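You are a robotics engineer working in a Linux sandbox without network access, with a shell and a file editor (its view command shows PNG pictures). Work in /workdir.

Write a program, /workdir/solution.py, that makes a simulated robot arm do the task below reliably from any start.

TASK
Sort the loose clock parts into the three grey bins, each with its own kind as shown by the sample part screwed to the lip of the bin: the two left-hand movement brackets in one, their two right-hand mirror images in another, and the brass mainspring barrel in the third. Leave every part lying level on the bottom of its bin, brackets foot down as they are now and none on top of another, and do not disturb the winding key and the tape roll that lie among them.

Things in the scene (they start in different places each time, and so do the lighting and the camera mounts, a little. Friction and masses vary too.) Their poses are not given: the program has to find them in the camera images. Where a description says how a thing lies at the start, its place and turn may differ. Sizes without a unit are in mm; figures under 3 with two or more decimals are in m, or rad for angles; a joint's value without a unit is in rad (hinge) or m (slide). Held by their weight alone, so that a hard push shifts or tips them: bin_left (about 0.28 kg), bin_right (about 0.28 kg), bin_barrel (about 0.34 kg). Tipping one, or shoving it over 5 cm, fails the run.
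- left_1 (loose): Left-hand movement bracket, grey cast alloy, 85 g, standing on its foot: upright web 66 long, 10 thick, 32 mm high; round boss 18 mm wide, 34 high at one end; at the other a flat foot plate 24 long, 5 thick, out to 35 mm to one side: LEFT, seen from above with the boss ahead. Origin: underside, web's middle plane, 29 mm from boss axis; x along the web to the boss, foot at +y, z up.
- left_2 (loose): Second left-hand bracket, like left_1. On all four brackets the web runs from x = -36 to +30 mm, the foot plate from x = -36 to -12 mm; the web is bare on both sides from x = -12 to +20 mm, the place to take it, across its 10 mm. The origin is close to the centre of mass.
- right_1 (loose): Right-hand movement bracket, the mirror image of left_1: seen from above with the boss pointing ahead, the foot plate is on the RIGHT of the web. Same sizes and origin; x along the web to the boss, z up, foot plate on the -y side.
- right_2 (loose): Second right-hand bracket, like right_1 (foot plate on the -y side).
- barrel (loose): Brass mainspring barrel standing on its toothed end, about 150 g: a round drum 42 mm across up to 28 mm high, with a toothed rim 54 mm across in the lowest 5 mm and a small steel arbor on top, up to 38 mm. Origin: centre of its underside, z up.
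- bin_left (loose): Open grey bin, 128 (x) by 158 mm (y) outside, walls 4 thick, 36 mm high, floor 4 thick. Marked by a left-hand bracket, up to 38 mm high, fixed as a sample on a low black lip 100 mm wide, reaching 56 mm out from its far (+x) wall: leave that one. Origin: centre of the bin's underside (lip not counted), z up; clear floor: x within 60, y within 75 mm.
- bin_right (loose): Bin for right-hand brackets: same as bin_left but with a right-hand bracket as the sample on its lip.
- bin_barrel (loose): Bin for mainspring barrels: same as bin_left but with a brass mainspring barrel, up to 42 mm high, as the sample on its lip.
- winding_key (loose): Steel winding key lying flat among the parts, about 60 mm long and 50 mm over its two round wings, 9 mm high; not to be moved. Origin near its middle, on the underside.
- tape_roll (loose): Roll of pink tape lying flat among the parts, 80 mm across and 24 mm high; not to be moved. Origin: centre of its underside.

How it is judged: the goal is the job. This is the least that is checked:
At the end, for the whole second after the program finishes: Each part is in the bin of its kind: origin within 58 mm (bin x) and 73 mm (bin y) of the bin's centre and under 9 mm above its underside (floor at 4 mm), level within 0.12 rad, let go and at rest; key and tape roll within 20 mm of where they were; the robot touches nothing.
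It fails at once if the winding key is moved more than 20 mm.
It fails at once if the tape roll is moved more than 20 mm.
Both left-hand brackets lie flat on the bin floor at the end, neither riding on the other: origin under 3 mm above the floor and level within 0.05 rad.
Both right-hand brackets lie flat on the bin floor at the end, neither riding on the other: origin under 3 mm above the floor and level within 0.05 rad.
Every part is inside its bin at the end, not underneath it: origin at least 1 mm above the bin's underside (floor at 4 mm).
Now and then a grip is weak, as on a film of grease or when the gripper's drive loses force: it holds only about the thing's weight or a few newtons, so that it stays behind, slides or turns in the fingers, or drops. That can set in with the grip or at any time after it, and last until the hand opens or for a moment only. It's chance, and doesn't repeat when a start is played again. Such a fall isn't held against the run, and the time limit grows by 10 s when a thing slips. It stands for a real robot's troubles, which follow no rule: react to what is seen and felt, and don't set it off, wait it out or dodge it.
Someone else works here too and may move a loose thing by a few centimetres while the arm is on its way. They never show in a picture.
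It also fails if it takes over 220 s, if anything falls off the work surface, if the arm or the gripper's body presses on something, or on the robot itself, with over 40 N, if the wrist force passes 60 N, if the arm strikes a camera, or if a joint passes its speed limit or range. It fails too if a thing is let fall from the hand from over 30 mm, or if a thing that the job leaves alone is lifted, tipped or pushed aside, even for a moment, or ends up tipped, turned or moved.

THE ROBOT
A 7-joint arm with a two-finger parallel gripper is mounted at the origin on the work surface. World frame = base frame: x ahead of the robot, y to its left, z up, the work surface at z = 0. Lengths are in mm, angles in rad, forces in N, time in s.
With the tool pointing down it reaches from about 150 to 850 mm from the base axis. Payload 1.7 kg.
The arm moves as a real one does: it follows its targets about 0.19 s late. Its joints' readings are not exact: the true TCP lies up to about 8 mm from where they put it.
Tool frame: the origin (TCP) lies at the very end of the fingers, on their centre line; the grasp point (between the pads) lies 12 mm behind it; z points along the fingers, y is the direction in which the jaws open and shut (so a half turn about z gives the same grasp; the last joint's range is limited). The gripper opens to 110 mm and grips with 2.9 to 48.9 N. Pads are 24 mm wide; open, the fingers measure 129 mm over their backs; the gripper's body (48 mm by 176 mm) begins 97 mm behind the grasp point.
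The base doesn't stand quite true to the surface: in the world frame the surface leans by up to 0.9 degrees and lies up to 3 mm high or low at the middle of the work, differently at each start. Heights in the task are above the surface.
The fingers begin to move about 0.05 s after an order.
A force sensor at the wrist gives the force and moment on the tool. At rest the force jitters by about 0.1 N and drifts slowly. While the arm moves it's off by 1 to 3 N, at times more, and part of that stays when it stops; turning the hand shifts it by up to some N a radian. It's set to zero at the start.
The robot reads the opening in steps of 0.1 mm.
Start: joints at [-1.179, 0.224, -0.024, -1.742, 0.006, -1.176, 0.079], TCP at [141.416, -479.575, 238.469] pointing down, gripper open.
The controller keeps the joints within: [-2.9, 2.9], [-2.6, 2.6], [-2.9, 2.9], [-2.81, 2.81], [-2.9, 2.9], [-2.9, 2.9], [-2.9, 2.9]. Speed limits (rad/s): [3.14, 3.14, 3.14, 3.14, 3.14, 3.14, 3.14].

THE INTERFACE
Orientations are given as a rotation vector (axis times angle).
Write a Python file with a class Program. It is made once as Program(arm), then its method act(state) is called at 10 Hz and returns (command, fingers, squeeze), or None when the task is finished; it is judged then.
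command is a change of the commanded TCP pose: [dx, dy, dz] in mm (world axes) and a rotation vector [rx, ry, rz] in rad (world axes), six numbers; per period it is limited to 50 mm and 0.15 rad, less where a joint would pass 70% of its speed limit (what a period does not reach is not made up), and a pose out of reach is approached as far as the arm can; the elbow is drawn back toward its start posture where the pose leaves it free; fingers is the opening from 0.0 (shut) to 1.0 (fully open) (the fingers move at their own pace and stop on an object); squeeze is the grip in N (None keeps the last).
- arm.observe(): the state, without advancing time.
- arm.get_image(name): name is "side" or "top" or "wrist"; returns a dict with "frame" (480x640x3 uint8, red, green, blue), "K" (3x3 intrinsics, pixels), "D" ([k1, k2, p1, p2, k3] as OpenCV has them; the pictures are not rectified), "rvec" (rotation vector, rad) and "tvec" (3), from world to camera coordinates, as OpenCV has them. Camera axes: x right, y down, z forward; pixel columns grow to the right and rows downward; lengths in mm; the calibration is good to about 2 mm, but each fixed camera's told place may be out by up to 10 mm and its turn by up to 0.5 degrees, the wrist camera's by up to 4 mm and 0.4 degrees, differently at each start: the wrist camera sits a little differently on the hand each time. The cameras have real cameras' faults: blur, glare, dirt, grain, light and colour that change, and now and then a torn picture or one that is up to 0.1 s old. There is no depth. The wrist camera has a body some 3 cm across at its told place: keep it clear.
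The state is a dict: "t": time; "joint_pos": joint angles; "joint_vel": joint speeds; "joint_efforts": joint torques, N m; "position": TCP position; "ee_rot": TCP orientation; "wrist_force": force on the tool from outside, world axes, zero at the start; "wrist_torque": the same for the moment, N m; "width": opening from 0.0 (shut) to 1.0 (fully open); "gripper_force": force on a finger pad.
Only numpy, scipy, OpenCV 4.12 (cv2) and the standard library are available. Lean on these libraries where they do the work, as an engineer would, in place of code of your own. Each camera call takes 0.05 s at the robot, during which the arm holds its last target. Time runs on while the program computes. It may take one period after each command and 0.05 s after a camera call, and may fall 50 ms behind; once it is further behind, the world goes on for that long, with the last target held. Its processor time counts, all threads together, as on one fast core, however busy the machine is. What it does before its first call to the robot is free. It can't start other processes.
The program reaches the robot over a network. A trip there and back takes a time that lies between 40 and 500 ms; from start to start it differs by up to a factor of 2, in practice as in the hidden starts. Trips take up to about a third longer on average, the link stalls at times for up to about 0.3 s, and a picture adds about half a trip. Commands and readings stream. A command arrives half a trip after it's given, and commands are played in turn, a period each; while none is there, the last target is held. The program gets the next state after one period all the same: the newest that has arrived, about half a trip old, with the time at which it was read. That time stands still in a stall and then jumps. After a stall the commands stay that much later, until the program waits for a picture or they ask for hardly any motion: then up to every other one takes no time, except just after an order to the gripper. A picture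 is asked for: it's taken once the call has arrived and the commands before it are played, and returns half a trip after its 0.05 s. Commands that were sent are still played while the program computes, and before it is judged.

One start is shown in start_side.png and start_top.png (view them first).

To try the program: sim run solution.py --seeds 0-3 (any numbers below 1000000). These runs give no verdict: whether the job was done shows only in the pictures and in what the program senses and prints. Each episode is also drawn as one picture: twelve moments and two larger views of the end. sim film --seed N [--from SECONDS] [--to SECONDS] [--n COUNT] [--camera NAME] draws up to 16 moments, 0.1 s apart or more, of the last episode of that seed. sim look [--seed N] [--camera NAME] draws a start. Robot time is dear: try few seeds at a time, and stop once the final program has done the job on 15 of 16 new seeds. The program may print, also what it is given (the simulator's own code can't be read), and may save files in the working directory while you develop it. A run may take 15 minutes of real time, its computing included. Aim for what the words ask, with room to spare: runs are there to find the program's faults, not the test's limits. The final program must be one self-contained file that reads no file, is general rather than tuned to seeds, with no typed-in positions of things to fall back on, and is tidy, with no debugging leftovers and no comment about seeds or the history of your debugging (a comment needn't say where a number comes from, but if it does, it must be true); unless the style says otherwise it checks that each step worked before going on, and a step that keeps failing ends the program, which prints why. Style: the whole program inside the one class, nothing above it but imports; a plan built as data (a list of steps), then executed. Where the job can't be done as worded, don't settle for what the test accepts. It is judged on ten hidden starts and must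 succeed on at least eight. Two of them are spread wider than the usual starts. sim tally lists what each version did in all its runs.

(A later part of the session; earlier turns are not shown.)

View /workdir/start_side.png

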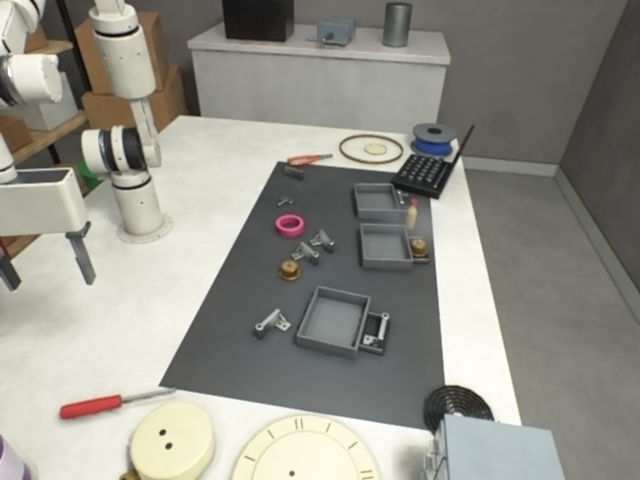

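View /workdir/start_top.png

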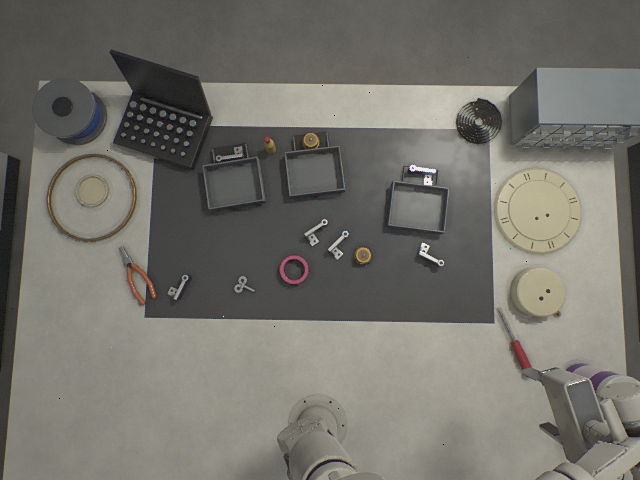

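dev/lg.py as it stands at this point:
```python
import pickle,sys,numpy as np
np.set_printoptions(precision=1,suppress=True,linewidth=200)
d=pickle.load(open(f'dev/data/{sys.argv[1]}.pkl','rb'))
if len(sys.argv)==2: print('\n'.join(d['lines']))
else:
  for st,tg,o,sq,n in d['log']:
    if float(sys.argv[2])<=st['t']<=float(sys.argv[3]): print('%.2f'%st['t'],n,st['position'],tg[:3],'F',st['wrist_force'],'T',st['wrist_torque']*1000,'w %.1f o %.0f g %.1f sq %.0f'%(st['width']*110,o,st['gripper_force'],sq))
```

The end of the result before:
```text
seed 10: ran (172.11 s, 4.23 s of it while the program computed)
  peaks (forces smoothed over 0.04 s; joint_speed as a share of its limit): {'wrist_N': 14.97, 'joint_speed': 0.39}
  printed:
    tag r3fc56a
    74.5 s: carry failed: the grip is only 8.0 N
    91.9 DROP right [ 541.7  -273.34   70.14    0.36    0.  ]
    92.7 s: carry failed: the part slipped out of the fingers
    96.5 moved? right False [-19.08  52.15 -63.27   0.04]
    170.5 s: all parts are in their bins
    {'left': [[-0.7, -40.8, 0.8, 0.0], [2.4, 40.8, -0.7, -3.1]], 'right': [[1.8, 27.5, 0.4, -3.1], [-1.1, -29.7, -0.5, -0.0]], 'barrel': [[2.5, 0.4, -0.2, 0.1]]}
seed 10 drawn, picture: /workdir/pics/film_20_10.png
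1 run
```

```bash
cd /workdir; python3 dev/lg.py r3fc56a | grep STEP | awk '{print $1,$3}' | tr '\n' ' '; python3 dev/lg.py r3fc56a 15 24 | awk 'NR%2'| cut -c1-150; sim run solution.py --seeds 100-103
```

```text
0.0 calibrate 0.4 survey 3.0 find 6.2 grasp 10.9 carry 16.0 set_down 21.6 confirm 23.9 find 26.9 grasp 31.6 carry 36.7 set_down 42.8 confirm 45.2 find 47.5 grasp 52.5 carry 56.6 set_down 63.6 confirm 66.0 find 69.4 grasp 74.4 carry 81.3 find 82.9 grasp 87.6 carry 94.5 find 99.4 make_room 114.4 stand_up 133.4 grasp 138.2 carry 141.6 set_down 147.7 confirm 150.1 find 153.9 grasp 158.7 carry 161.8 set_down 168.5 confirm 15.05 carry [604.6  -6.4  75.2] [613.    7.6  74.6] F [ 0.6 -0.1 -0.6] T [26.  -8.8 20.7] w 9.8 o 0 g 30.0 sq 30
15.25 carry [610.6   3.4  74.9] [613.    7.6  74.6] F [-0.2  0.  -1.1] T [24.   6.6 19.6] w 9.8 o 0 g 30.0 sq 30
15.45 carry [612.6   6.5  74.8] [613.    7.6  74.6] F [-0.  -0.6 -0.7] T [15.4  3.7 30.7] w 9.8 o 0 g 30.0 sq 30
16.24 set_down [613.2   7.4  74.8] [615.5   7.5  74.6] F [ 0.1 -0.7 -0.9] T [24.2 15.5  9.6] w 9.8 o 0 g 30.0 sq 30
16.44 set_down [613.2   7.3  74.8] [615.5   7.5  68.7] F [ 0.1 -0.8 -1. ] T [15.7 18.1 20. ] w 9.8 o 0 g 30.0 sq 30
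16.64 set_down [613.8   7.3  75. ] [615.5   7.5  54.4] F [-0.1 -0.6 -0.6] T [15.2 19.8 24.9] w 9.8 o 0 g 30.0 sq 30
16.84 set_down [615.1   7.2  73.7] [615.5   7.5  40.1] F [-0.3 -0.5 -0.7] T [ 0.2 30.5 26.6] w 9.8 o 0 g 30.0 sq 30
17.03 set_down [616.6   7.2  66.3] [615.5   7.5  34.2] F [ 0.  -0.2 -0.6] T [-0.7  1.  28.7] w 9.8 o 0 g 30.0 sq 30
17.24 set_down [615.7   7.2  51.1] [615.5   7.5  34.2] F [-0.1 -0.8 -0.5] T [ 4.  18.5 32. ] w 9.8 o 0 g 30.0 sq 30
17.44 set_down [615.4   7.2  39.3] [615.5   7.5  34.2] F [ 0.2 -0.9 -0.7] T [ 1.2 -4.2 24.3] w 9.8 o 0 g 30.0 sq 30
17.64 set_down [615.6   7.2  35.2] [615.5   7.5  34.2] F [-0.  -0.4 -0.9] T [ 7.3 14.  27.3] w 9.8 o 0 g 30.0 sq 30
17.84 set_down [615.7   7.2  34.7] [615.5   7.5  31.7] F [ 0.3 -0.7 -0.8] T [ 0.8  6.9 26.3] w 9.8 o 0 g 30.0 sq 30
18.04 set_down [615.7   7.2  34.5] [615.5   7.5  29. ] F [ 0.1 -0.8 -0.8] T [13.9 16.3 29.9] w 9.8 o 0 g 30.0 sq 30
18.24 set_down [615.7   7.2  34.3] [615.5   7.5  28.8] F [ 0.1 -0.8 -0.7] T [ 1.1  7.8 22.3] w 9.8 o 0 g 30.0 sq 30
18.44 set_down [615.6   7.2  31. ] [615.5   7.5  25.5] F [-0.1 -0.4 -0.8] T [ 1.6 14.4 13.1] w 9.8 o 0 g 30.0 sq 30
18.64 set_down [615.5   7.2  29.4] [615.5   7.5  23.9] F [ 0.  -0.8 -1.1] T [13.4 18.9 28.9] w 9.8 o 0 g 30.0 sq 30
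18.83 set_down [615.7   7.2  28.5] [615.5   7.5  23. ] F [ 0.2 -0.6 -1.1] T [ 1.6  6.7 24.9] w 9.8 o 0 g 30.0 sq 30
19.03 set_down [615.5   7.2  25.5] [615.5   7.5  20. ] F [ 0.1 -0.4 -1. ] T [ 2.6 23.4 18.5] w 9.8 o 0 g 30.0 sq 30
19.24 set_down [615.6   7.2  24.1] [615.5   7.5  18.6] F [-0.  -0.7 -0.5] T [ 6.3  7.4 17.9] w 9.8 o 0 g 30.0 sq 30
19.44 set_down [615.7   7.2  22.6] [615.5   7.5  17.1] F [ 0.2 -0.5 -0.6] T [ 4.8  7.6 37.6] w 9.8 o 0 g 30.0 sq 30
19.64 set_down [615.5   7.2  20. ] [615.5   7.5  14.5] F [-0.  -0.6 -0.8] T [-2.3 -8.6 13.3] w 9.8 o 0 g 30.0 sq 30
19.84 set_down [615.6   7.2  18.7] [615.5   7.5  13.2] F [ 0.2 -0.6 -0.5] T [24.   6.6 15.7] w 9.8 o 0 g 30.0 sq 30
20.04 set_down [615.6   7.2  16.8] [615.5   7.5  12.7] F [-0.1 -0.7 -1.1] T [-5.  29.6 12.9] w 9.8 o 0 g 30.0 sq 30
20.24 set_down [615.6   7.2  14.6] [615.5   7.5  12.7] F [ 0.  -0.7 -0.5] T [ 7.2 11.2 14.4] w 9.8 o 0 g 30.0 sq 30
20.44 set_down [615.6   7.2  13.3] [615.5   7.5  12.7] F [-0.  -0.6 -0.7] T [ 3.7 14.9 21.2] w 9.8 o 0 g 30.0 sq 30
20.64 set_down [615.7   7.2  13.2] [615.5   7.5  10.7] F [-0.  -0.6  0.9] T [ 24.8 135.3  23.7] w 9.8 o 0 g 30.0 sq 30
20.84 set_down [615.8   7.1  13.2] [615.5   7.5  10.7] F [-0.3 -0.7  1.3] T [  9.1 175.8  11.4] w 9.8 o 0 g 30.0 sq 30
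21.04 set_down [615.9   7.1  13.1] [615.5   7.5  13.1] F [-1.8 -0.3 10.6] T [136.8 652.3  28. ] w 9.8 o 0 g 30.0 sq 30
21.24 set_down [616.2   7.   13.1] [615.5   7.5  13.1] F [-2.2 -0.3 12.6] T [133.5 818.8  23. ] w 9.8 o 26 g 30.0 sq 30
21.43 set_down [616.3   7.   13.1] [615.5   7.5  13.1] F [-2.2 -0.4 12.6] T [135.6 814.3  43.5] w 9.8 o 26 g 30.0 sq 30
21.64 confirm [615.9   7.2  12.6] [615.5   7.5  16. ] F [ 0.1 -0.7  0.4] T [  5.1 -10.6  27.5] w 24.5 o 26 g 0.0 sq 30
21.84 confirm [615.4   7.1  12.6] [615.5   7.5  35.8] F [ 0.1 -0.7 -0. ] T [ 9.4 13.5 20.6] w 26.0 o 26 g 0.0 sq 30
22.04 confirm [615.1   7.   12.7] [615.5   7.5  60.5] F [ 0.1 -0.6  0.1] T [ 3.8  3.8 18.1] w 26.0 o 26 g 0.0 sq 30
22.24 confirm [614.3   7.   20. ] [615.5   7.5  71.5] F [-0.1 -0.7 -0.4] T [ 9.4  0.2 14.7] w 26.0 o 26 g 0.0 sq 30
22.44 confirm [615.6   7.   41.5] [617.3  21.6  74.8] F [ 0.1 -0.5 -0.5] T [15.4 -3.3 22.1] w 26.0 o 110 g 0.0 sq 30
22.64 confirm [616.2   7.2  62.8] [620.   44.3  80.2] F [ 0.4 -1.   0.4] T [10.8 11.6 30.2] w 26.0 o 110 g 0.0 sq 30
22.83 confirm [616.    8.5  70.9] [620.5  48.2  81.2] F [ 0.  -1.1 -0.1] T [-23.5  -7.5  13.2] w 44.7 o 110 g 0.0 sq 30
23.03 confirm [617.7  25.6  75.5] [620.5  48.2  81.2] F [ 0.  -0.8  0.7] T [ 1.4 -3.6 28.4] w 76.5 o 110 g 0.0 sq 30
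23.24 confirm [620.1  44.3  80.1] [620.5  48.2  81.2] F [ 0.2 -0.5  0.2] T [ 62.4 -20.6  21.8] w 107.2 o 110 g 0.0 sq 30
23.90 find [620.5  47.7  81.4] [619.6  49.1  81.1] F [ 0.2 -0.7 -0. ] T [ 3.2  4.5 22.4] w 110.0 o 110 g 0.0 sq 30
seed 100: ran (114.82 s, 1.88 s of it while the program computed)
  peaks (forces smoothed over 0.04 s; joint_speed as a share of its limit): {'wrist_N': 9.6, 'joint_speed': 0.36}
  printed:
    113.2 s: all parts are in their bins
seed 101: ran (100.17 s, 1.82 s of it while the program computed)
  peaks (forces smoothed over 0.04 s; joint_speed as a share of its limit): {'wrist_N': 11.4, 'joint_speed': 0.24}
  printed:
    98.6 s: all parts are in their bins
seed 102: ran (107.72 s, 1.64 s of it while the program computed)
  peaks (forces smoothed over 0.04 s; joint_speed as a share of its limit): {'wrist_N': 12.92, 'joint_speed': 0.27}; upsets: ['left_1 was moved 26 mm at 24.8 s']
  printed:
    105.9 s: all parts are in their bins
seed 103: ran (113.61 s, 1.77 s of it while the program computed)
  peaks (forces smoothed over 0.04 s; joint_speed as a share of its limit): {'wrist_N': 11.84, 'joint_speed': 0.46}; upsets: ['left_1 was moved 18 mm at 14.5 s']
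  printed:
    112.0 s: all parts are in their bins
seed 100 drawn, picture: /workdir/pics/film_24_100.png
seed 101 drawn, picture: /workdir/pics/film_24_101.png
seed 102 drawn, picture: /workdir/pics/film_24_102.png
seed 103 drawn, picture: /workdir/pics/film_24_103.png
4 run
```

```bash
cd /workdir; cat > dev/ends.py <<'E'
import cv2,sys,numpy as np,glob,os
W=[]
for s in sys.argv[1:]:
    f=max(glob.glob(f'pics/film_*_{s}.png'),key=os.path.getmtime); o=cv2.resize(cv2.imread(f)[780:1010,700:1090],None,fx=2.4,fy=2.4,interpolation=cv2.INTER_CUBIC); cv2.putText(o,s,(5,30),0,1,(0,255,0),2); W.append(o)
while len(W)%2: W.append(W[0]*0)
cv2.imwrite('m.png',np.vstack([np.hstack(W[k:k+2]) for k in range(0,len(W),2)]))
E
python3 dev/ends.py 100 101 102 103
```

View /workdir/m.png

```bash
cd /workdir; sed -n '20,62p;330,400p' solution.py; sed -n '560,900p' solution.py; awk 'length>120' solution.py; python3 -m pyflakes solution.py 2>&1 | head
```

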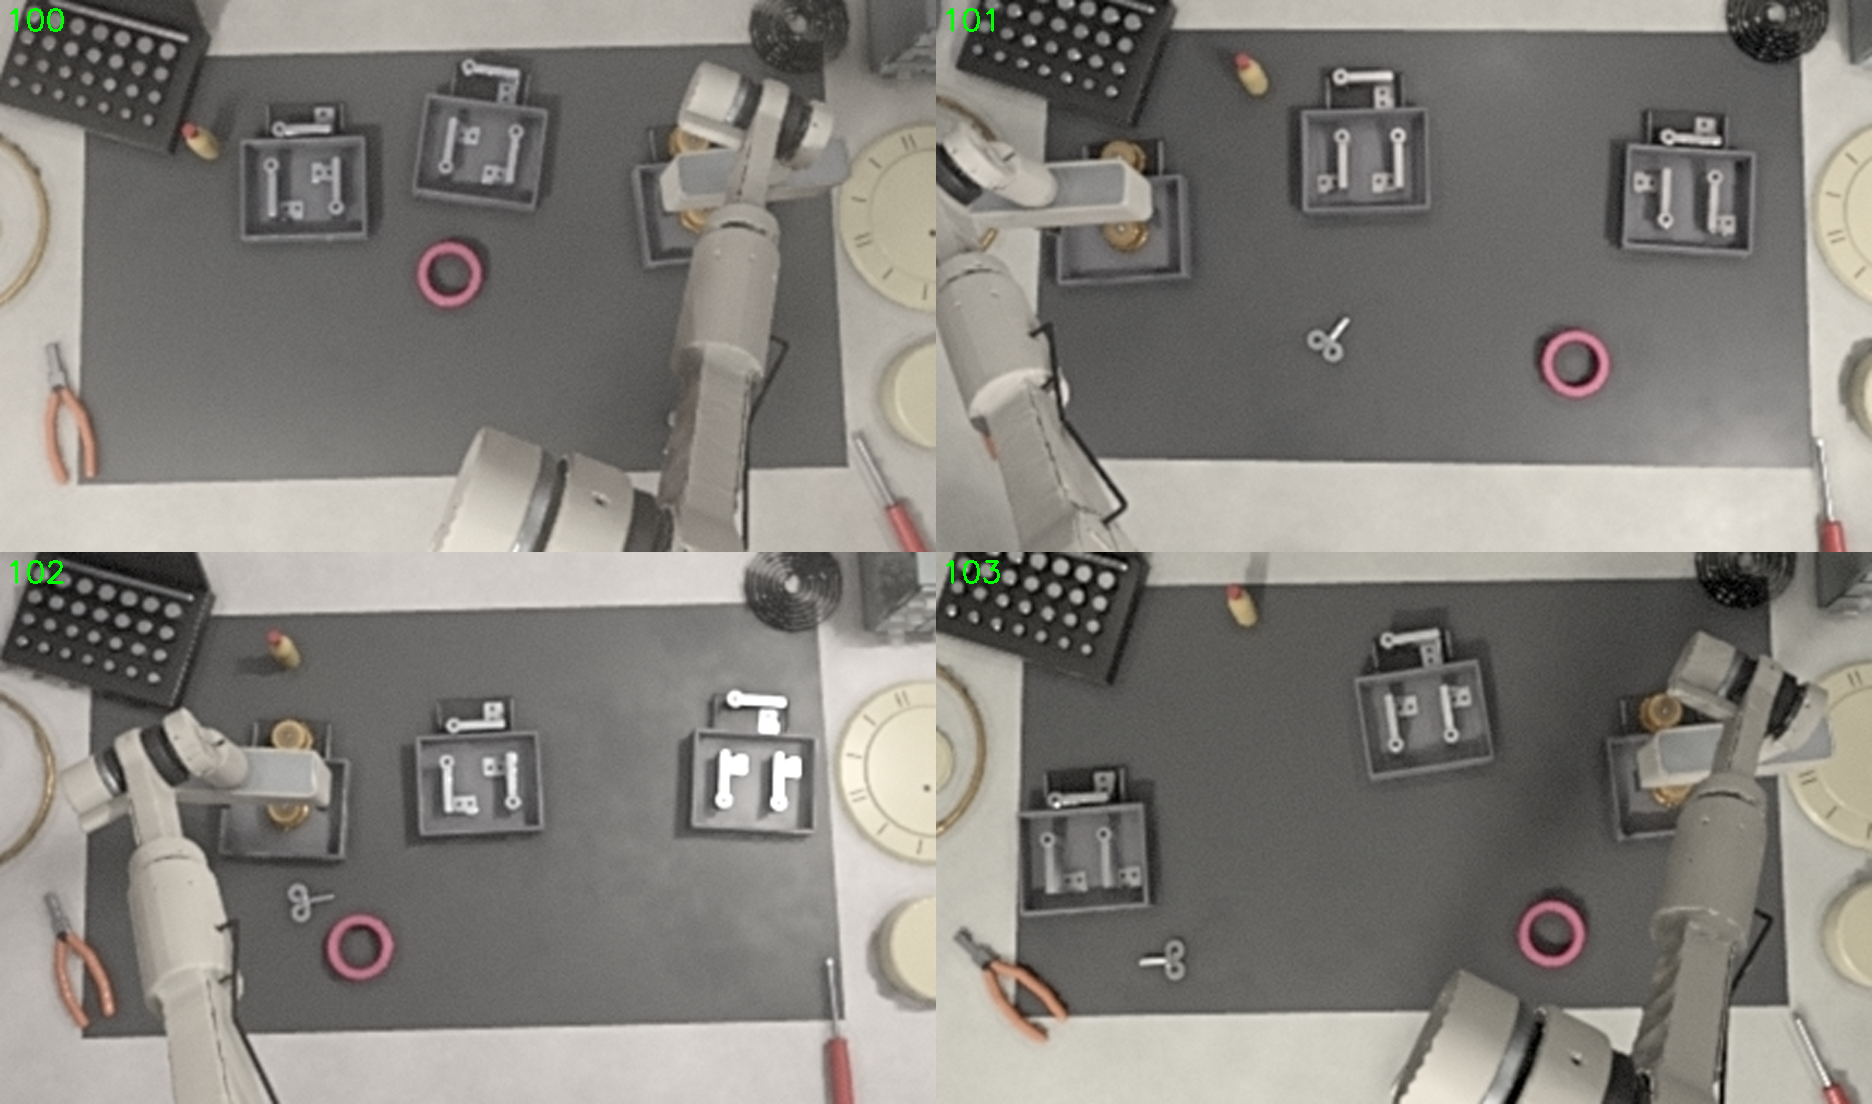

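```text
        """A step did not achieve what it was for."""

    COUNTS = {"left": 2, "right": 2, "barrel": 1}
    MIRROR = {"left": "right", "right": "left"}
    # Ways to take a part from above: (x, y, fingertip height, yaw, width between the pads, reluctance).
    # A part on its side has a level frame of its own, with the part's top toward -y (+y for "right").
    GRIPS = {
        "left": [(2, 0, 9, 0, 10, 0), (-4, 0, 9, 0, 10, 2), (1, 6, 9, np.pi / 2, 74, 36)],
        "right": [(2, 0, 9, 0, 10, 0), (-4, 0, 9, 0, 10, 2), (1, -6, 9, np.pi / 2, 74, 36)],
        "barrel": [(0, 0, 12, k * np.pi / 12, 42, 0) for k in range(12)],
        "left lying": [(2, 0, 3, 0, 32, 0), (-20, 13.5, 22, 0, 5, 5),
                       (1, -5, 3, np.pi / 2, 74, 3), (1, 5, 3, np.pi / 2, 74, 3)],
        "right lying": [(2, 0, 3, 0, 32, 0), (-20, -13.5, 22, 0, 5, 5),
                        (1, -5, 3, np.pi / 2, 74, 3), (1, 5, 3, np.pi / 2, 74, 3)],
        "barrel lying": [(0, 0, 14, np.pi / 2, 42, 0)],
    }
    # Rolling a lying part upright about its x axis: side its top is on, where the fingertips go,
    # their height before and after, width between the pads, and the angle to roll.
    ROLLS = {
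        "left": {"top": -1, "at": (1, 3), "before": 11.5, "after": 13, "width": 74, "angle": 1.57},
        "right": {"top": 1, "at": (1, -3), "before": 11.5, "after": 13, "width": 74, "angle": 1.57},
        "barrel": {"top": -1, "at": (0, 0), "before": 19.5, "after": 18, "width": 42, "angle": 1.8},
    }
    TOPS = {"left": 32, "right": 32, "barrel": 28}              # where a misplaced finger would land
    HEIGHTS = {"key": 9, "tape": 24}                            # the things a finger can pass over
    WORK_CENTRE, WORK_HALF = (480.0, 0.0, 0.0), (330.0, 500.0)  # what the top camera searches
    REACH = 780.0
    FULL_OPEN = 110.0
    FLOOR = 4.0
    HOVER, OVERVIEW = 74.0, 190.0                               # fingertips above the surface
    FREE_SPEED, CARRY_SPEED, NEAR_SPEED = 450.0, 230.0, 90.0    # peak, mm/s
    SQUEEZE = 30.0
    SURE = 0.78                                                 # a match score that leaves no doubt
    MAX_TRIES = 5

    # ------------------------------------------------------------------ plan and its execution

    def __init__(self, arm):
        self.arm = arm
        self.shapes = self.build_shapes()
        self.footprints = self.build_footprints()
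        self.plan = self.build_plan()
        self.runner = None
    def report_missing(self):
        """Reached only when the bins hold fewer parts than they should."""
        yield self.hold()
        raise self.Setback(f"parts are missing from their bins: {self.unsorted()}")

    # ------------------------------------------------------------------ handling

    def take(self, goal, width, bands):
        """Goes down, creeping through the given bands of height, shuts the fingers and checks their width."""
        guard = self.force_guard(12)
        for top, bottom in bands:
            yield from self.glide([*goal[:2], top, *goal[3:]], self.NEAR_SPEED, guard)
            if (yield from self.creep(bottom, 5)):
                if self.target[2] > goal[2] + 4:
                    raise self.Setback("the fingers ran into something")
                goal = self.target + [0, 0, 1.5, 0, 0]      # they have met the surface a little early
        yield from self.glide(goal, self.NEAR_SPEED)
        yield from self.await_rest()
        self.opening, self.held_width = 0.0, width
        yield from self.await_fingers()
        if abs(self.width() - width) > 3:
            raise self.Setback(f"the fingers shut to {self.width():.1f} mm, not {width} mm")

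    def lift(self):
        height = self.part["pose"][2] + self.HOVER - 9 - self.in_hand[2]
        yield from self.glide([*self.target[:2], height, self.target[3]], 1.5 * self.NEAR_SPEED, self.check_grip)

    def put(self, spot):
        """Sets the held part down with the hand at the spot, and lets go."""
        yield from self.glide(spot + [0, 0, 24, 0], self.NEAR_SPEED, self.check_held)
        yield from self.touch_down(spot[2])
        self.part["pose"] = self.compose(spot, self.in_hand)
        self.in_hand, self.opening = None, self.held_width + 16
        yield from self.await_fingers()

    def touch_down(self, height):
        """Lowers the held part until it is felt to touch: at this height, or earlier if it has slid."""
        if not (yield from self.creep(height + 2.5, 5.5, self.check_held)):
            if not (yield from self.creep(height - 6, 2.5, self.check_held)):
                raise self.Setback("nothing is felt under the part")

    def rise(self):
        """Straight up to hovering height, then the hand upright."""
        height = max(self.target[2], self.surface(self.target) + self.HOVER)
        yield from self.glide([*self.target[:2], height, *self.target[3:]], 1.5 * self.NEAR_SPEED)
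        yield from self.glide(self.target[:4], self.NEAR_SPEED)

    def back_off(self):
        """Frees the hand after a setback; a part still held goes back to where it was taken."""
        if self.opening == 0:
            yield from self.await_rest()
        if self.in_hand is not None and self.width() > 3:
            self.held_width, self.lost_at = self.width(), None
            try:
                yield from self.put_back()
            except self.Setback as setback:
                print(f"{self.state['t']:.1f} s: putting the part back failed: {setback}")
        if self.lost_at is not None:
            pose = self.lost_at[:4] if self.in_hand is None else self.compose(self.lost_at, self.in_hand)
            self.part.update(pose=pose, score=0.0)
        self.in_hand = self.lost_at = None
        if self.opening == 0:
            self.opening = min(self.width() + 14, self.FULL_OPEN)
            yield from self.await_fingers()
        yield from self.rise()
        if not self.loose:
            self.part = None

    def put_back(self):
        spot = self.hand_for(self.part["pose"])
        spot[3] = self.bearing(spot) + self.wrap(spot[3] - self.bearing(spot))
                turned, opening = np.r_[hand[:3], yaw], width + margin
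                room, inner = (tree.query(self.placed_points(points, turned))[0].min() for points in
                               (self.finger_points(opening), self.patch(-12, 12, -opening / 2, opening / 2)))
                merit = (min(room, 16) + 3 * min(room, margin / 2) - 2 * abs(yaw - self.target[3]) - reluctance
                         - 50 * (inner < 2) - 20 * part.get("failed", []).count(way))
                options.append({"pose": turned, "opening": opening, "width": width, "room": room,
                                "way": way, "merit": merit})
        return max(options, key=lambda option: option["merit"])

    def choose_spot(self):
        """The hand pose that sets the held part down in its bin with room around it."""
        kind = self.part["kind"]
        floor, obstacles, options = self.floor_of(kind), self.obstacles(), []
        points = np.vstack([self.cover(kind, self.in_hand), self.finger_points(self.held_width + 16)])
        middle = np.r_[(points.min(axis=0) + points.max(axis=0)) / 2, self.in_hand[2], 0]
        wanted = 0 if kind == "barrel" else 35
        for x, y, yaw in itertools.product(range(-30, 31, 10), range(-45, 46, 5), (0, -np.pi / 2)):
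            turn = yaw * np.sign(floor[3] - self.bearing(floor))
            spot = self.compose(self.compose(floor, np.array([x, y, 0, turn])), -middle)
            room = obstacles.query(self.placed_points(points, spot))[0].min()
            detour = np.linalg.norm(spot[:2] - self.target[:2])
            options.append((min(room, 10) - 0.05 * (abs(x) + abs(abs(y) - wanted)) + yaw - 0.002 * detour, spot))
        return max(options, key=lambda option: option[0])[1]

    def hand_for(self, pose):
        """The hand pose that brings the held part to a pose."""
        return self.compose(pose, self.relative(self.in_hand, np.zeros(4)))

    # ------------------------------------------------------------------ motion

    @staticmethod
    def orientation(target):
        """Tool pointing down, turned by the yaw and tilted about the jaws' axis."""
        return Rotation.from_euler("ZYX", [target[3], target[4], np.pi])

    def measured(self):
        yaw, tilt, _ = Rotation.from_rotvec(self.state["ee_rot"]).as_euler("ZYX")
        return np.r_[self.state["position"], yaw, tilt]

    def width(self):
        return self.state["width"] * self.FULL_OPEN

    @staticmethod
    def hold():
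        return np.zeros(6)

    def glide(self, goal, speed, watch=None, turn_rate=1.2):
        """Moves the target along a straight line, starting and stopping smoothly."""
        start, goal = self.target, np.r_[goal, 0.0][:5]
        distance, turn = np.linalg.norm((goal - start)[:3]), np.abs((goal - start)[3:]).max()
        if distance < 0.1 and turn < 0.001:
            return
        duration = max(np.pi / 2 * max(distance / speed, turn / turn_rate), np.sqrt(distance / 250), 0.2)
        for phase in np.linspace(0, np.pi, int(np.ceil(10 * duration)) + 1)[1:]:
            if watch:
                watch()
            last, self.target = self.target, start + (goal - start) * (1 - np.cos(phase)) / 2
            spin = self.orientation(self.target) * self.orientation(last).inv()
            yield np.r_[(self.target - last)[:3], spin.as_rotvec()]

    def creep(self, height, lead, watch=None):
        """Lowers the hand to a height; returns True if it stopped on something first.

        The target stays within `lead` of where the arm was last seen, which bounds the contact
        force however late the readings are.
        """
        yield from self.await_rest(watch)
        free = self.state["wrist_force"][2]
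        deadline = self.state["t"] + 3 + 2 * (self.target[2] - height) / lead
        while self.state["wrist_force"][2] - free < 3.5:
            seen = self.state["position"][2]
            if seen < height + 1:
                return False
            if self.state["t"] > deadline:
                raise self.Setback("the arm does not go down")
            step = np.array([0, 0, np.clip(max(height, seen - lead) - self.target[2], -2.5, 0), 0, 0])
            self.target = self.target + step
            yield np.r_[step, 0]
            if watch:
                watch()
        yield from self.glide([*self.target[:2], self.state["position"][2], *self.target[3:]], self.NEAR_SPEED)
        return True

    def settle(self, watch=None):
        """Waits for the arm to reach its target, making up once for motion that was cut short."""
        for _ in range(2):
            deadline = self.state["t"] + 2.5
            while self.state["t"] < deadline:
                error = self.measured() - self.target
                error[3] = self.wrap(error[3])
                if np.linalg.norm(error[:3]) < 2 and np.abs(error[3:]).max() < 0.012:
                    return
                if watch:
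                    watch()
                yield self.hold()
            goal, self.target = self.target, self.target + error
            yield from self.glide(goal, self.NEAR_SPEED, watch)
        raise self.Setback("the arm does not reach its target")

    def await_rest(self, watch=None):
        """Waits until the arm has come to rest at its target, or short of it against something."""
        deadline, last = self.state["t"] + 1.8, self.state
        while self.state["t"] < deadline:
            yield self.hold()
            if watch:
                watch()
            if self.state["t"] > last["t"]:
                moved = np.linalg.norm(self.state["position"] - last["position"])
                if moved < 0.25 and np.linalg.norm(self.state["position"] - self.target[:3]) < 1.2:
                    return
                last = self.state

    def await_fingers(self):
        """Waits until the fingers are at the ordered opening or, when shutting, have stopped on something."""
        start, last, deadline = self.width(), self.state, self.state["t"] + 3
        while abs(self.width() - self.opening) > 1.5 and self.state["t"] < deadline:
            yield self.hold()
            if self.state["t"] > last["t"] + 0.08:
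                stopped = abs(self.state["width"] - last["width"]) * self.FULL_OPEN < 0.3
                if self.opening == 0 and stopped and self.width() < start - 2:
                    return
                last = self.state

    def force_guard(self, limit):
        rest = np.array(self.state["wrist_force"])

        def watch():
            if np.linalg.norm(self.state["wrist_force"] - rest) > limit:
                raise self.Setback("the fingers ran into something")
        return watch

    def check_held(self):
        if self.width() < self.held_width - 4:
            self.lost_at = self.measured()
            raise self.Setback("the part slipped out of the fingers")

    def check_grip(self):
        """While the part's old place is near, a grip that feels weak is worth taking anew, once."""
        self.check_held()
        near = np.linalg.norm(self.target[:2] - self.part["pose"][:2]) < 60
        if near and 0 < self.state["gripper_force"] < self.SQUEEZE / 3 and not self.part.get("retaken"):
            self.part["retaken"] = True
            raise self.Setback(f"the grip is only {self.state['gripper_force']:.1f} N")

    # ------------------------------------------------------------------ vision

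    def look(self, watch=None):
        """A wrist picture taken at rest, with the fingers masked out."""
        yield from self.settle(watch)
        if self.opening > 0:
            yield from self.await_fingers()
        view = self.make_view(self.arm.get_image("wrist"), self.camera_shift)
        yield self.hold()
        hand = Rotation.from_rotvec(self.state["ee_rot"])
        for side in (-1, 1):
            across = side * (self.width() / 2 + np.array([-1.5, 14]))
            corners = hand.apply(list(itertools.product((-14, 14), across, (-100, 1))))
            outline = cv2.convexHull(self.project(view, corners + self.state["position"]).astype(np.int32))
            cv2.fillConvexPoly(view["clear"], outline, 0)
        return view

    @staticmethod
    def make_view(shot, shift=0.0):
        K = np.array(shot["K"], float)
        R = Rotation.from_rotvec(np.ravel(shot["rvec"])).as_matrix()
        rgb = cv2.undistort(shot["frame"], K, np.array(shot["D"], float)).astype(np.float32)
        r, g, b = cv2.split(cv2.GaussianBlur(rgb, (0, 0), 0.7))
        clear = np.zeros(r.shape, np.uint8)
        clear[5:-5, 5:-5] = 1
        t = np.ravel(shot["tvec"]) + shift
        return {"P": K @ np.c_[R, t], "R": R, "eye": -R.T @ t, "clear": clear,
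                "grey": (r + g + b) / 3, "brass": 0.63 * (r + g) - 0.87 * b, "pink": r - g}

    @staticmethod
    def project(view, points):
        image = points @ view["P"][:, :3].T + view["P"][:, 3]
        return image[:, :2] / image[:, 2:]

    @staticmethod
    def channel(name):
        return {"barrel": "brass", "barrel lying": "brass", "tape": "pink"}.get(name, "grey")

    def locate(self, view, kind, near, radius, lying=False, leaning=False):
        """All parts of a kind that are seen around a place and fit better than their mirror image."""
        name = self.shape_name(kind, lying)
        yaws = [0] if name == "barrel" else np.arange(-np.pi, np.pi, 0.07)
        sights = []
        for score, guess in self.search(view, name, near, (radius, radius), 1.5, yaws, 3):
            if score < 0.3:
                continue
            quality, pose = self.fit_pose(view, name, guess, leaning)
            known = any(np.linalg.norm(pose[:2] - sight["pose"][:2]) < 10 for sight in sights)
            if known or quality < (self.SURE if lying else 0.7):
                continue
            if kind not in self.MIRROR or quality > 0.08 + self.fit_pose(
                    view, self.shape_name(self.MIRROR[kind], lying), pose, leaning)[0]:
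                sights.append(self.thing(kind, pose, lying, quality - 0.1 * leaning, rough=False))
        return sights

    def search(self, view, name, centre, half, cell, yaws, count):
        """The best (score, pose) of a shape in a window; the score is the agreement of edge directions."""
        edges = self.shapes[name]
        reach = int(np.hypot(edges[:, 0], edges[:, 1]).max() / cell) + 2
        nx, ny = (int(h / cell) for h in half)
        corner = centre[:2] - cell * np.array([nx + reach, ny + reach])
        size = (2 * (nx + reach) + 1, 2 * (ny + reach) + 1)
        pixels = np.linalg.norm(np.diff(self.project(view, centre[:3] + [[0, 0, 0], [cell, 0, 0]]), axis=0))
        image = cv2.GaussianBlur(view[self.channel(name)], (0, 0), max(0.3, 0.5 * pixels))
        angles = np.arange(24) * np.pi / 12
        fields = {}
        levels = 3 * np.round(edges[:, 2] / 3)
        for z in np.unique(levels):
            plane = view["P"] @ [[cell, 0, corner[0]], [0, cell, corner[1]], [0, 0, centre[2] + z], [0, 0, 1]]
            flat, clear = (cv2.warpPerspective(layer, plane, size, flags=cv2.INTER_LINEAR | cv2.WARP_INVERSE_MAP)
                           for layer in (image, view["clear"]))
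            gx, gy = cv2.Sobel(flat, -1, 1, 0, scale=1 / 8), cv2.Sobel(flat, -1, 0, 1, scale=1 / 8)
            steep = np.hypot(gx, gy)
            gain = 100 * cv2.erode(clear, None) / np.hypot(steep, max(1.5, 3 * np.median(steep)))
            fields[z] = [cv2.addWeighted(gy * gain, np.cos(a), gx * gain, -np.sin(a), 0, dtype=cv2.CV_16S)
                         for a in angles]
        best = np.full((2 * ny + 1, 2 * nx + 1), -30000, np.int16)
        best_yaw = np.zeros(best.shape, np.float32)
        for yaw in yaws:
            turned = self.placed_edges(edges, (0, 0, 0, yaw))
            cells = np.round(turned[:, :2] / cell).astype(int) + reach
            headings = np.round(np.arctan2(turned[:, 4], turned[:, 3]) / angles[1]).astype(int) % len(angles)
            total = np.zeros_like(best)
            for z, (col, row), heading in zip(levels, cells.tolist(), headings):
                total += fields[z][heading][row:row + 2 * ny + 1, col:col + 2 * nx + 1]
            best_yaw[total > best] = yaw
            np.maximum(best, total, out=best)
        found = []
        for _ in range(count):
            _, score, _, (col, row) = cv2.minMaxLoc(best)
            pose = [centre[0] + (col - nx) * cell, centre[1] + (row - ny) * cell, centre[2], best_yaw[row, col]]
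            found.append((score / 100 / len(edges), np.array(pose)))
            cv2.circle(best, (col, row), int(0.6 * reach), -30000, -1)
        return found

    def fit_pose(self, view, name, guess, leaning=False):
        """The best (quality, pose) near a guess; a leaning part may also tilt about its middle."""
        edges, channel = self.shapes[name], self.channel(name)

        def level(pose):
            return self.placed_edges(edges, pose)

        def tilted(values):
            tilt, middle = Rotation.from_rotvec([*values[4:], 0]).as_matrix().T, np.array([0, 0, 18])
            return self.placed_edges(np.c_[(edges[:, :3] - middle) @ tilt + middle, edges[:, 3:] @ tilt], values[:4])

        if leaning:
            quality, values = self.fit_edges(view, channel, tilted, np.r_[guess, 0, 0],
                                             np.array([30, 30, 0.3, 1, 0.15, 0.15]), (12, 7, 4, 2.5))
            return quality, values[:4]
        if name == "barrel":
            return self.fit_edges(view, channel, level, guess, np.array([30, 30, 1, 0.01]))
        # A rim's two edges can be mistaken for each other, so it is tried at several depths.
        ray = guess[:3] + [0, 0, 36] - view["eye"]
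        fits = [self.fit_edges(view, channel, level, guess + np.r_[ray * lift / ray[2], 0], np.array([30, 30, 10, 1]))
                for lift in ((0, -4, 4, -8, 8) if name == "bin" else (0,))]
        return max(fits, key=lambda fit: fit[0])

    def fit_edges(self, view, channel, model, start, slack, reaches=(8, 4, 2.5)):
        """Fits model(values) to the picture's edges; returns the share that agrees, and the values."""
        values = np.array(start, float)
        for reach in reaches:
            edges = model(values)
            pixel = self.project(view, edges[:, :3])
            along = self.project(view, edges[:, :3] + edges[:, 3:]) - pixel
            scale = np.linalg.norm(along, axis=1)
            along /= scale[:, None]
            normal = along[:, ::-1] * [1, -1]
            seen = map_coordinates(view["clear"], pixel.T[::-1], order=0) > 0
            steps = np.arange(-reach - 1, reach + 1.01, 0.25)
            probes = pixel[:, None] + steps[:, None] * normal[:, None]
            profile = np.mean([map_coordinates(view[channel], (probes + k * along[:, None]).T[::-1],
                                               order=1, mode="nearest").T for k in (-1.5, 0, 1.5)], axis=0)
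            rise, offsets = profile[:, 8:] - profile[:, :-8], steps[4:-4]
            peak = np.argmax(rise * (1 - 0.4 * (offsets / reach) ** 2), axis=1)
            contrast = rise[np.arange(len(peak)), peak]
            use = seen & (contrast > max(4, 0.15 * np.percentile(contrast, 75)))
            if use.sum() < 12:
                return 0.0, values
            found = (pixel + offsets[peak, None] * normal)[use]

            def error(trial):
                return np.sum((self.project(view, model(trial)[use, :3]) - found) * normal[use], axis=1)

            def misfit(trial):
                return np.r_[reach / 4 * np.arctan(error(trial) * 4 / reach), (trial - start) / slack]

            values = least_squares(misfit, values, method="lm", x_scale="jac", max_nfev=80).x
        agree = np.sum(np.abs(error(values)) < 0.65 * np.median(scale))
        return agree / max(seen.sum(), 0.6 * len(seen)), values

    # ------------------------------------------------------------------ geometry

    @staticmethod
    def wrap(angle):
        return (angle + np.pi) % (2 * np.pi) - np.pi

    @staticmethod
    def bearing(place):
        return np.arctan2(place[1], place[0])

    def yaws_in_range(self, yaw, place):
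        """The equivalents of a hand yaw that keep the last joint near its middle at a place."""
        return [a for a in yaw + np.pi * np.arange(-4, 5) if abs(a - self.bearing(place)) <= 1.75]

    @staticmethod
    def placed_points(points, pose):
        c, s = np.cos(pose[3]), np.sin(pose[3])
        return points @ [[c, s], [-s, c]] + pose[:2]

    @staticmethod
    def placed_edges(edges, pose):
        c, s = np.cos(pose[3]), np.sin(pose[3])
        turn = np.array([[c, s, 0], [-s, c, 0], [0, 0, 1]])
        return np.c_[edges[:, :3] @ turn + pose[:3], edges[:, 3:] @ turn]

    def compose(self, frame, pose):
        """A pose given in a frame, in that frame's parent."""
        return np.r_[self.placed_points(pose[:2], frame), frame[2:4] + pose[2:4]]

    def relative(self, frame, pose):
        """A pose as seen from a frame."""
        offset = pose[:4] - frame[:4]
        return np.r_[self.placed_points(offset[:2], (0, 0, 0, -frame[3])), offset[2], self.wrap(offset[3])]

    def cover(self, kind, pose):
        return self.placed_points(self.footprints[kind], pose)

    def finger_points(self, opening):
        finger = self.patch(-12, 12, opening / 2, opening / 2 + 10)
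        return np.vstack([finger, finger * [1, -1]])

    @staticmethod
    def patch(x0, x1, y0, y1):
        axes = [np.linspace(a, b, int((b - a) / 3) + 2) for a, b in ((x0, x1), (y0, y1))]
        return np.array(list(itertools.product(*axes)))
```

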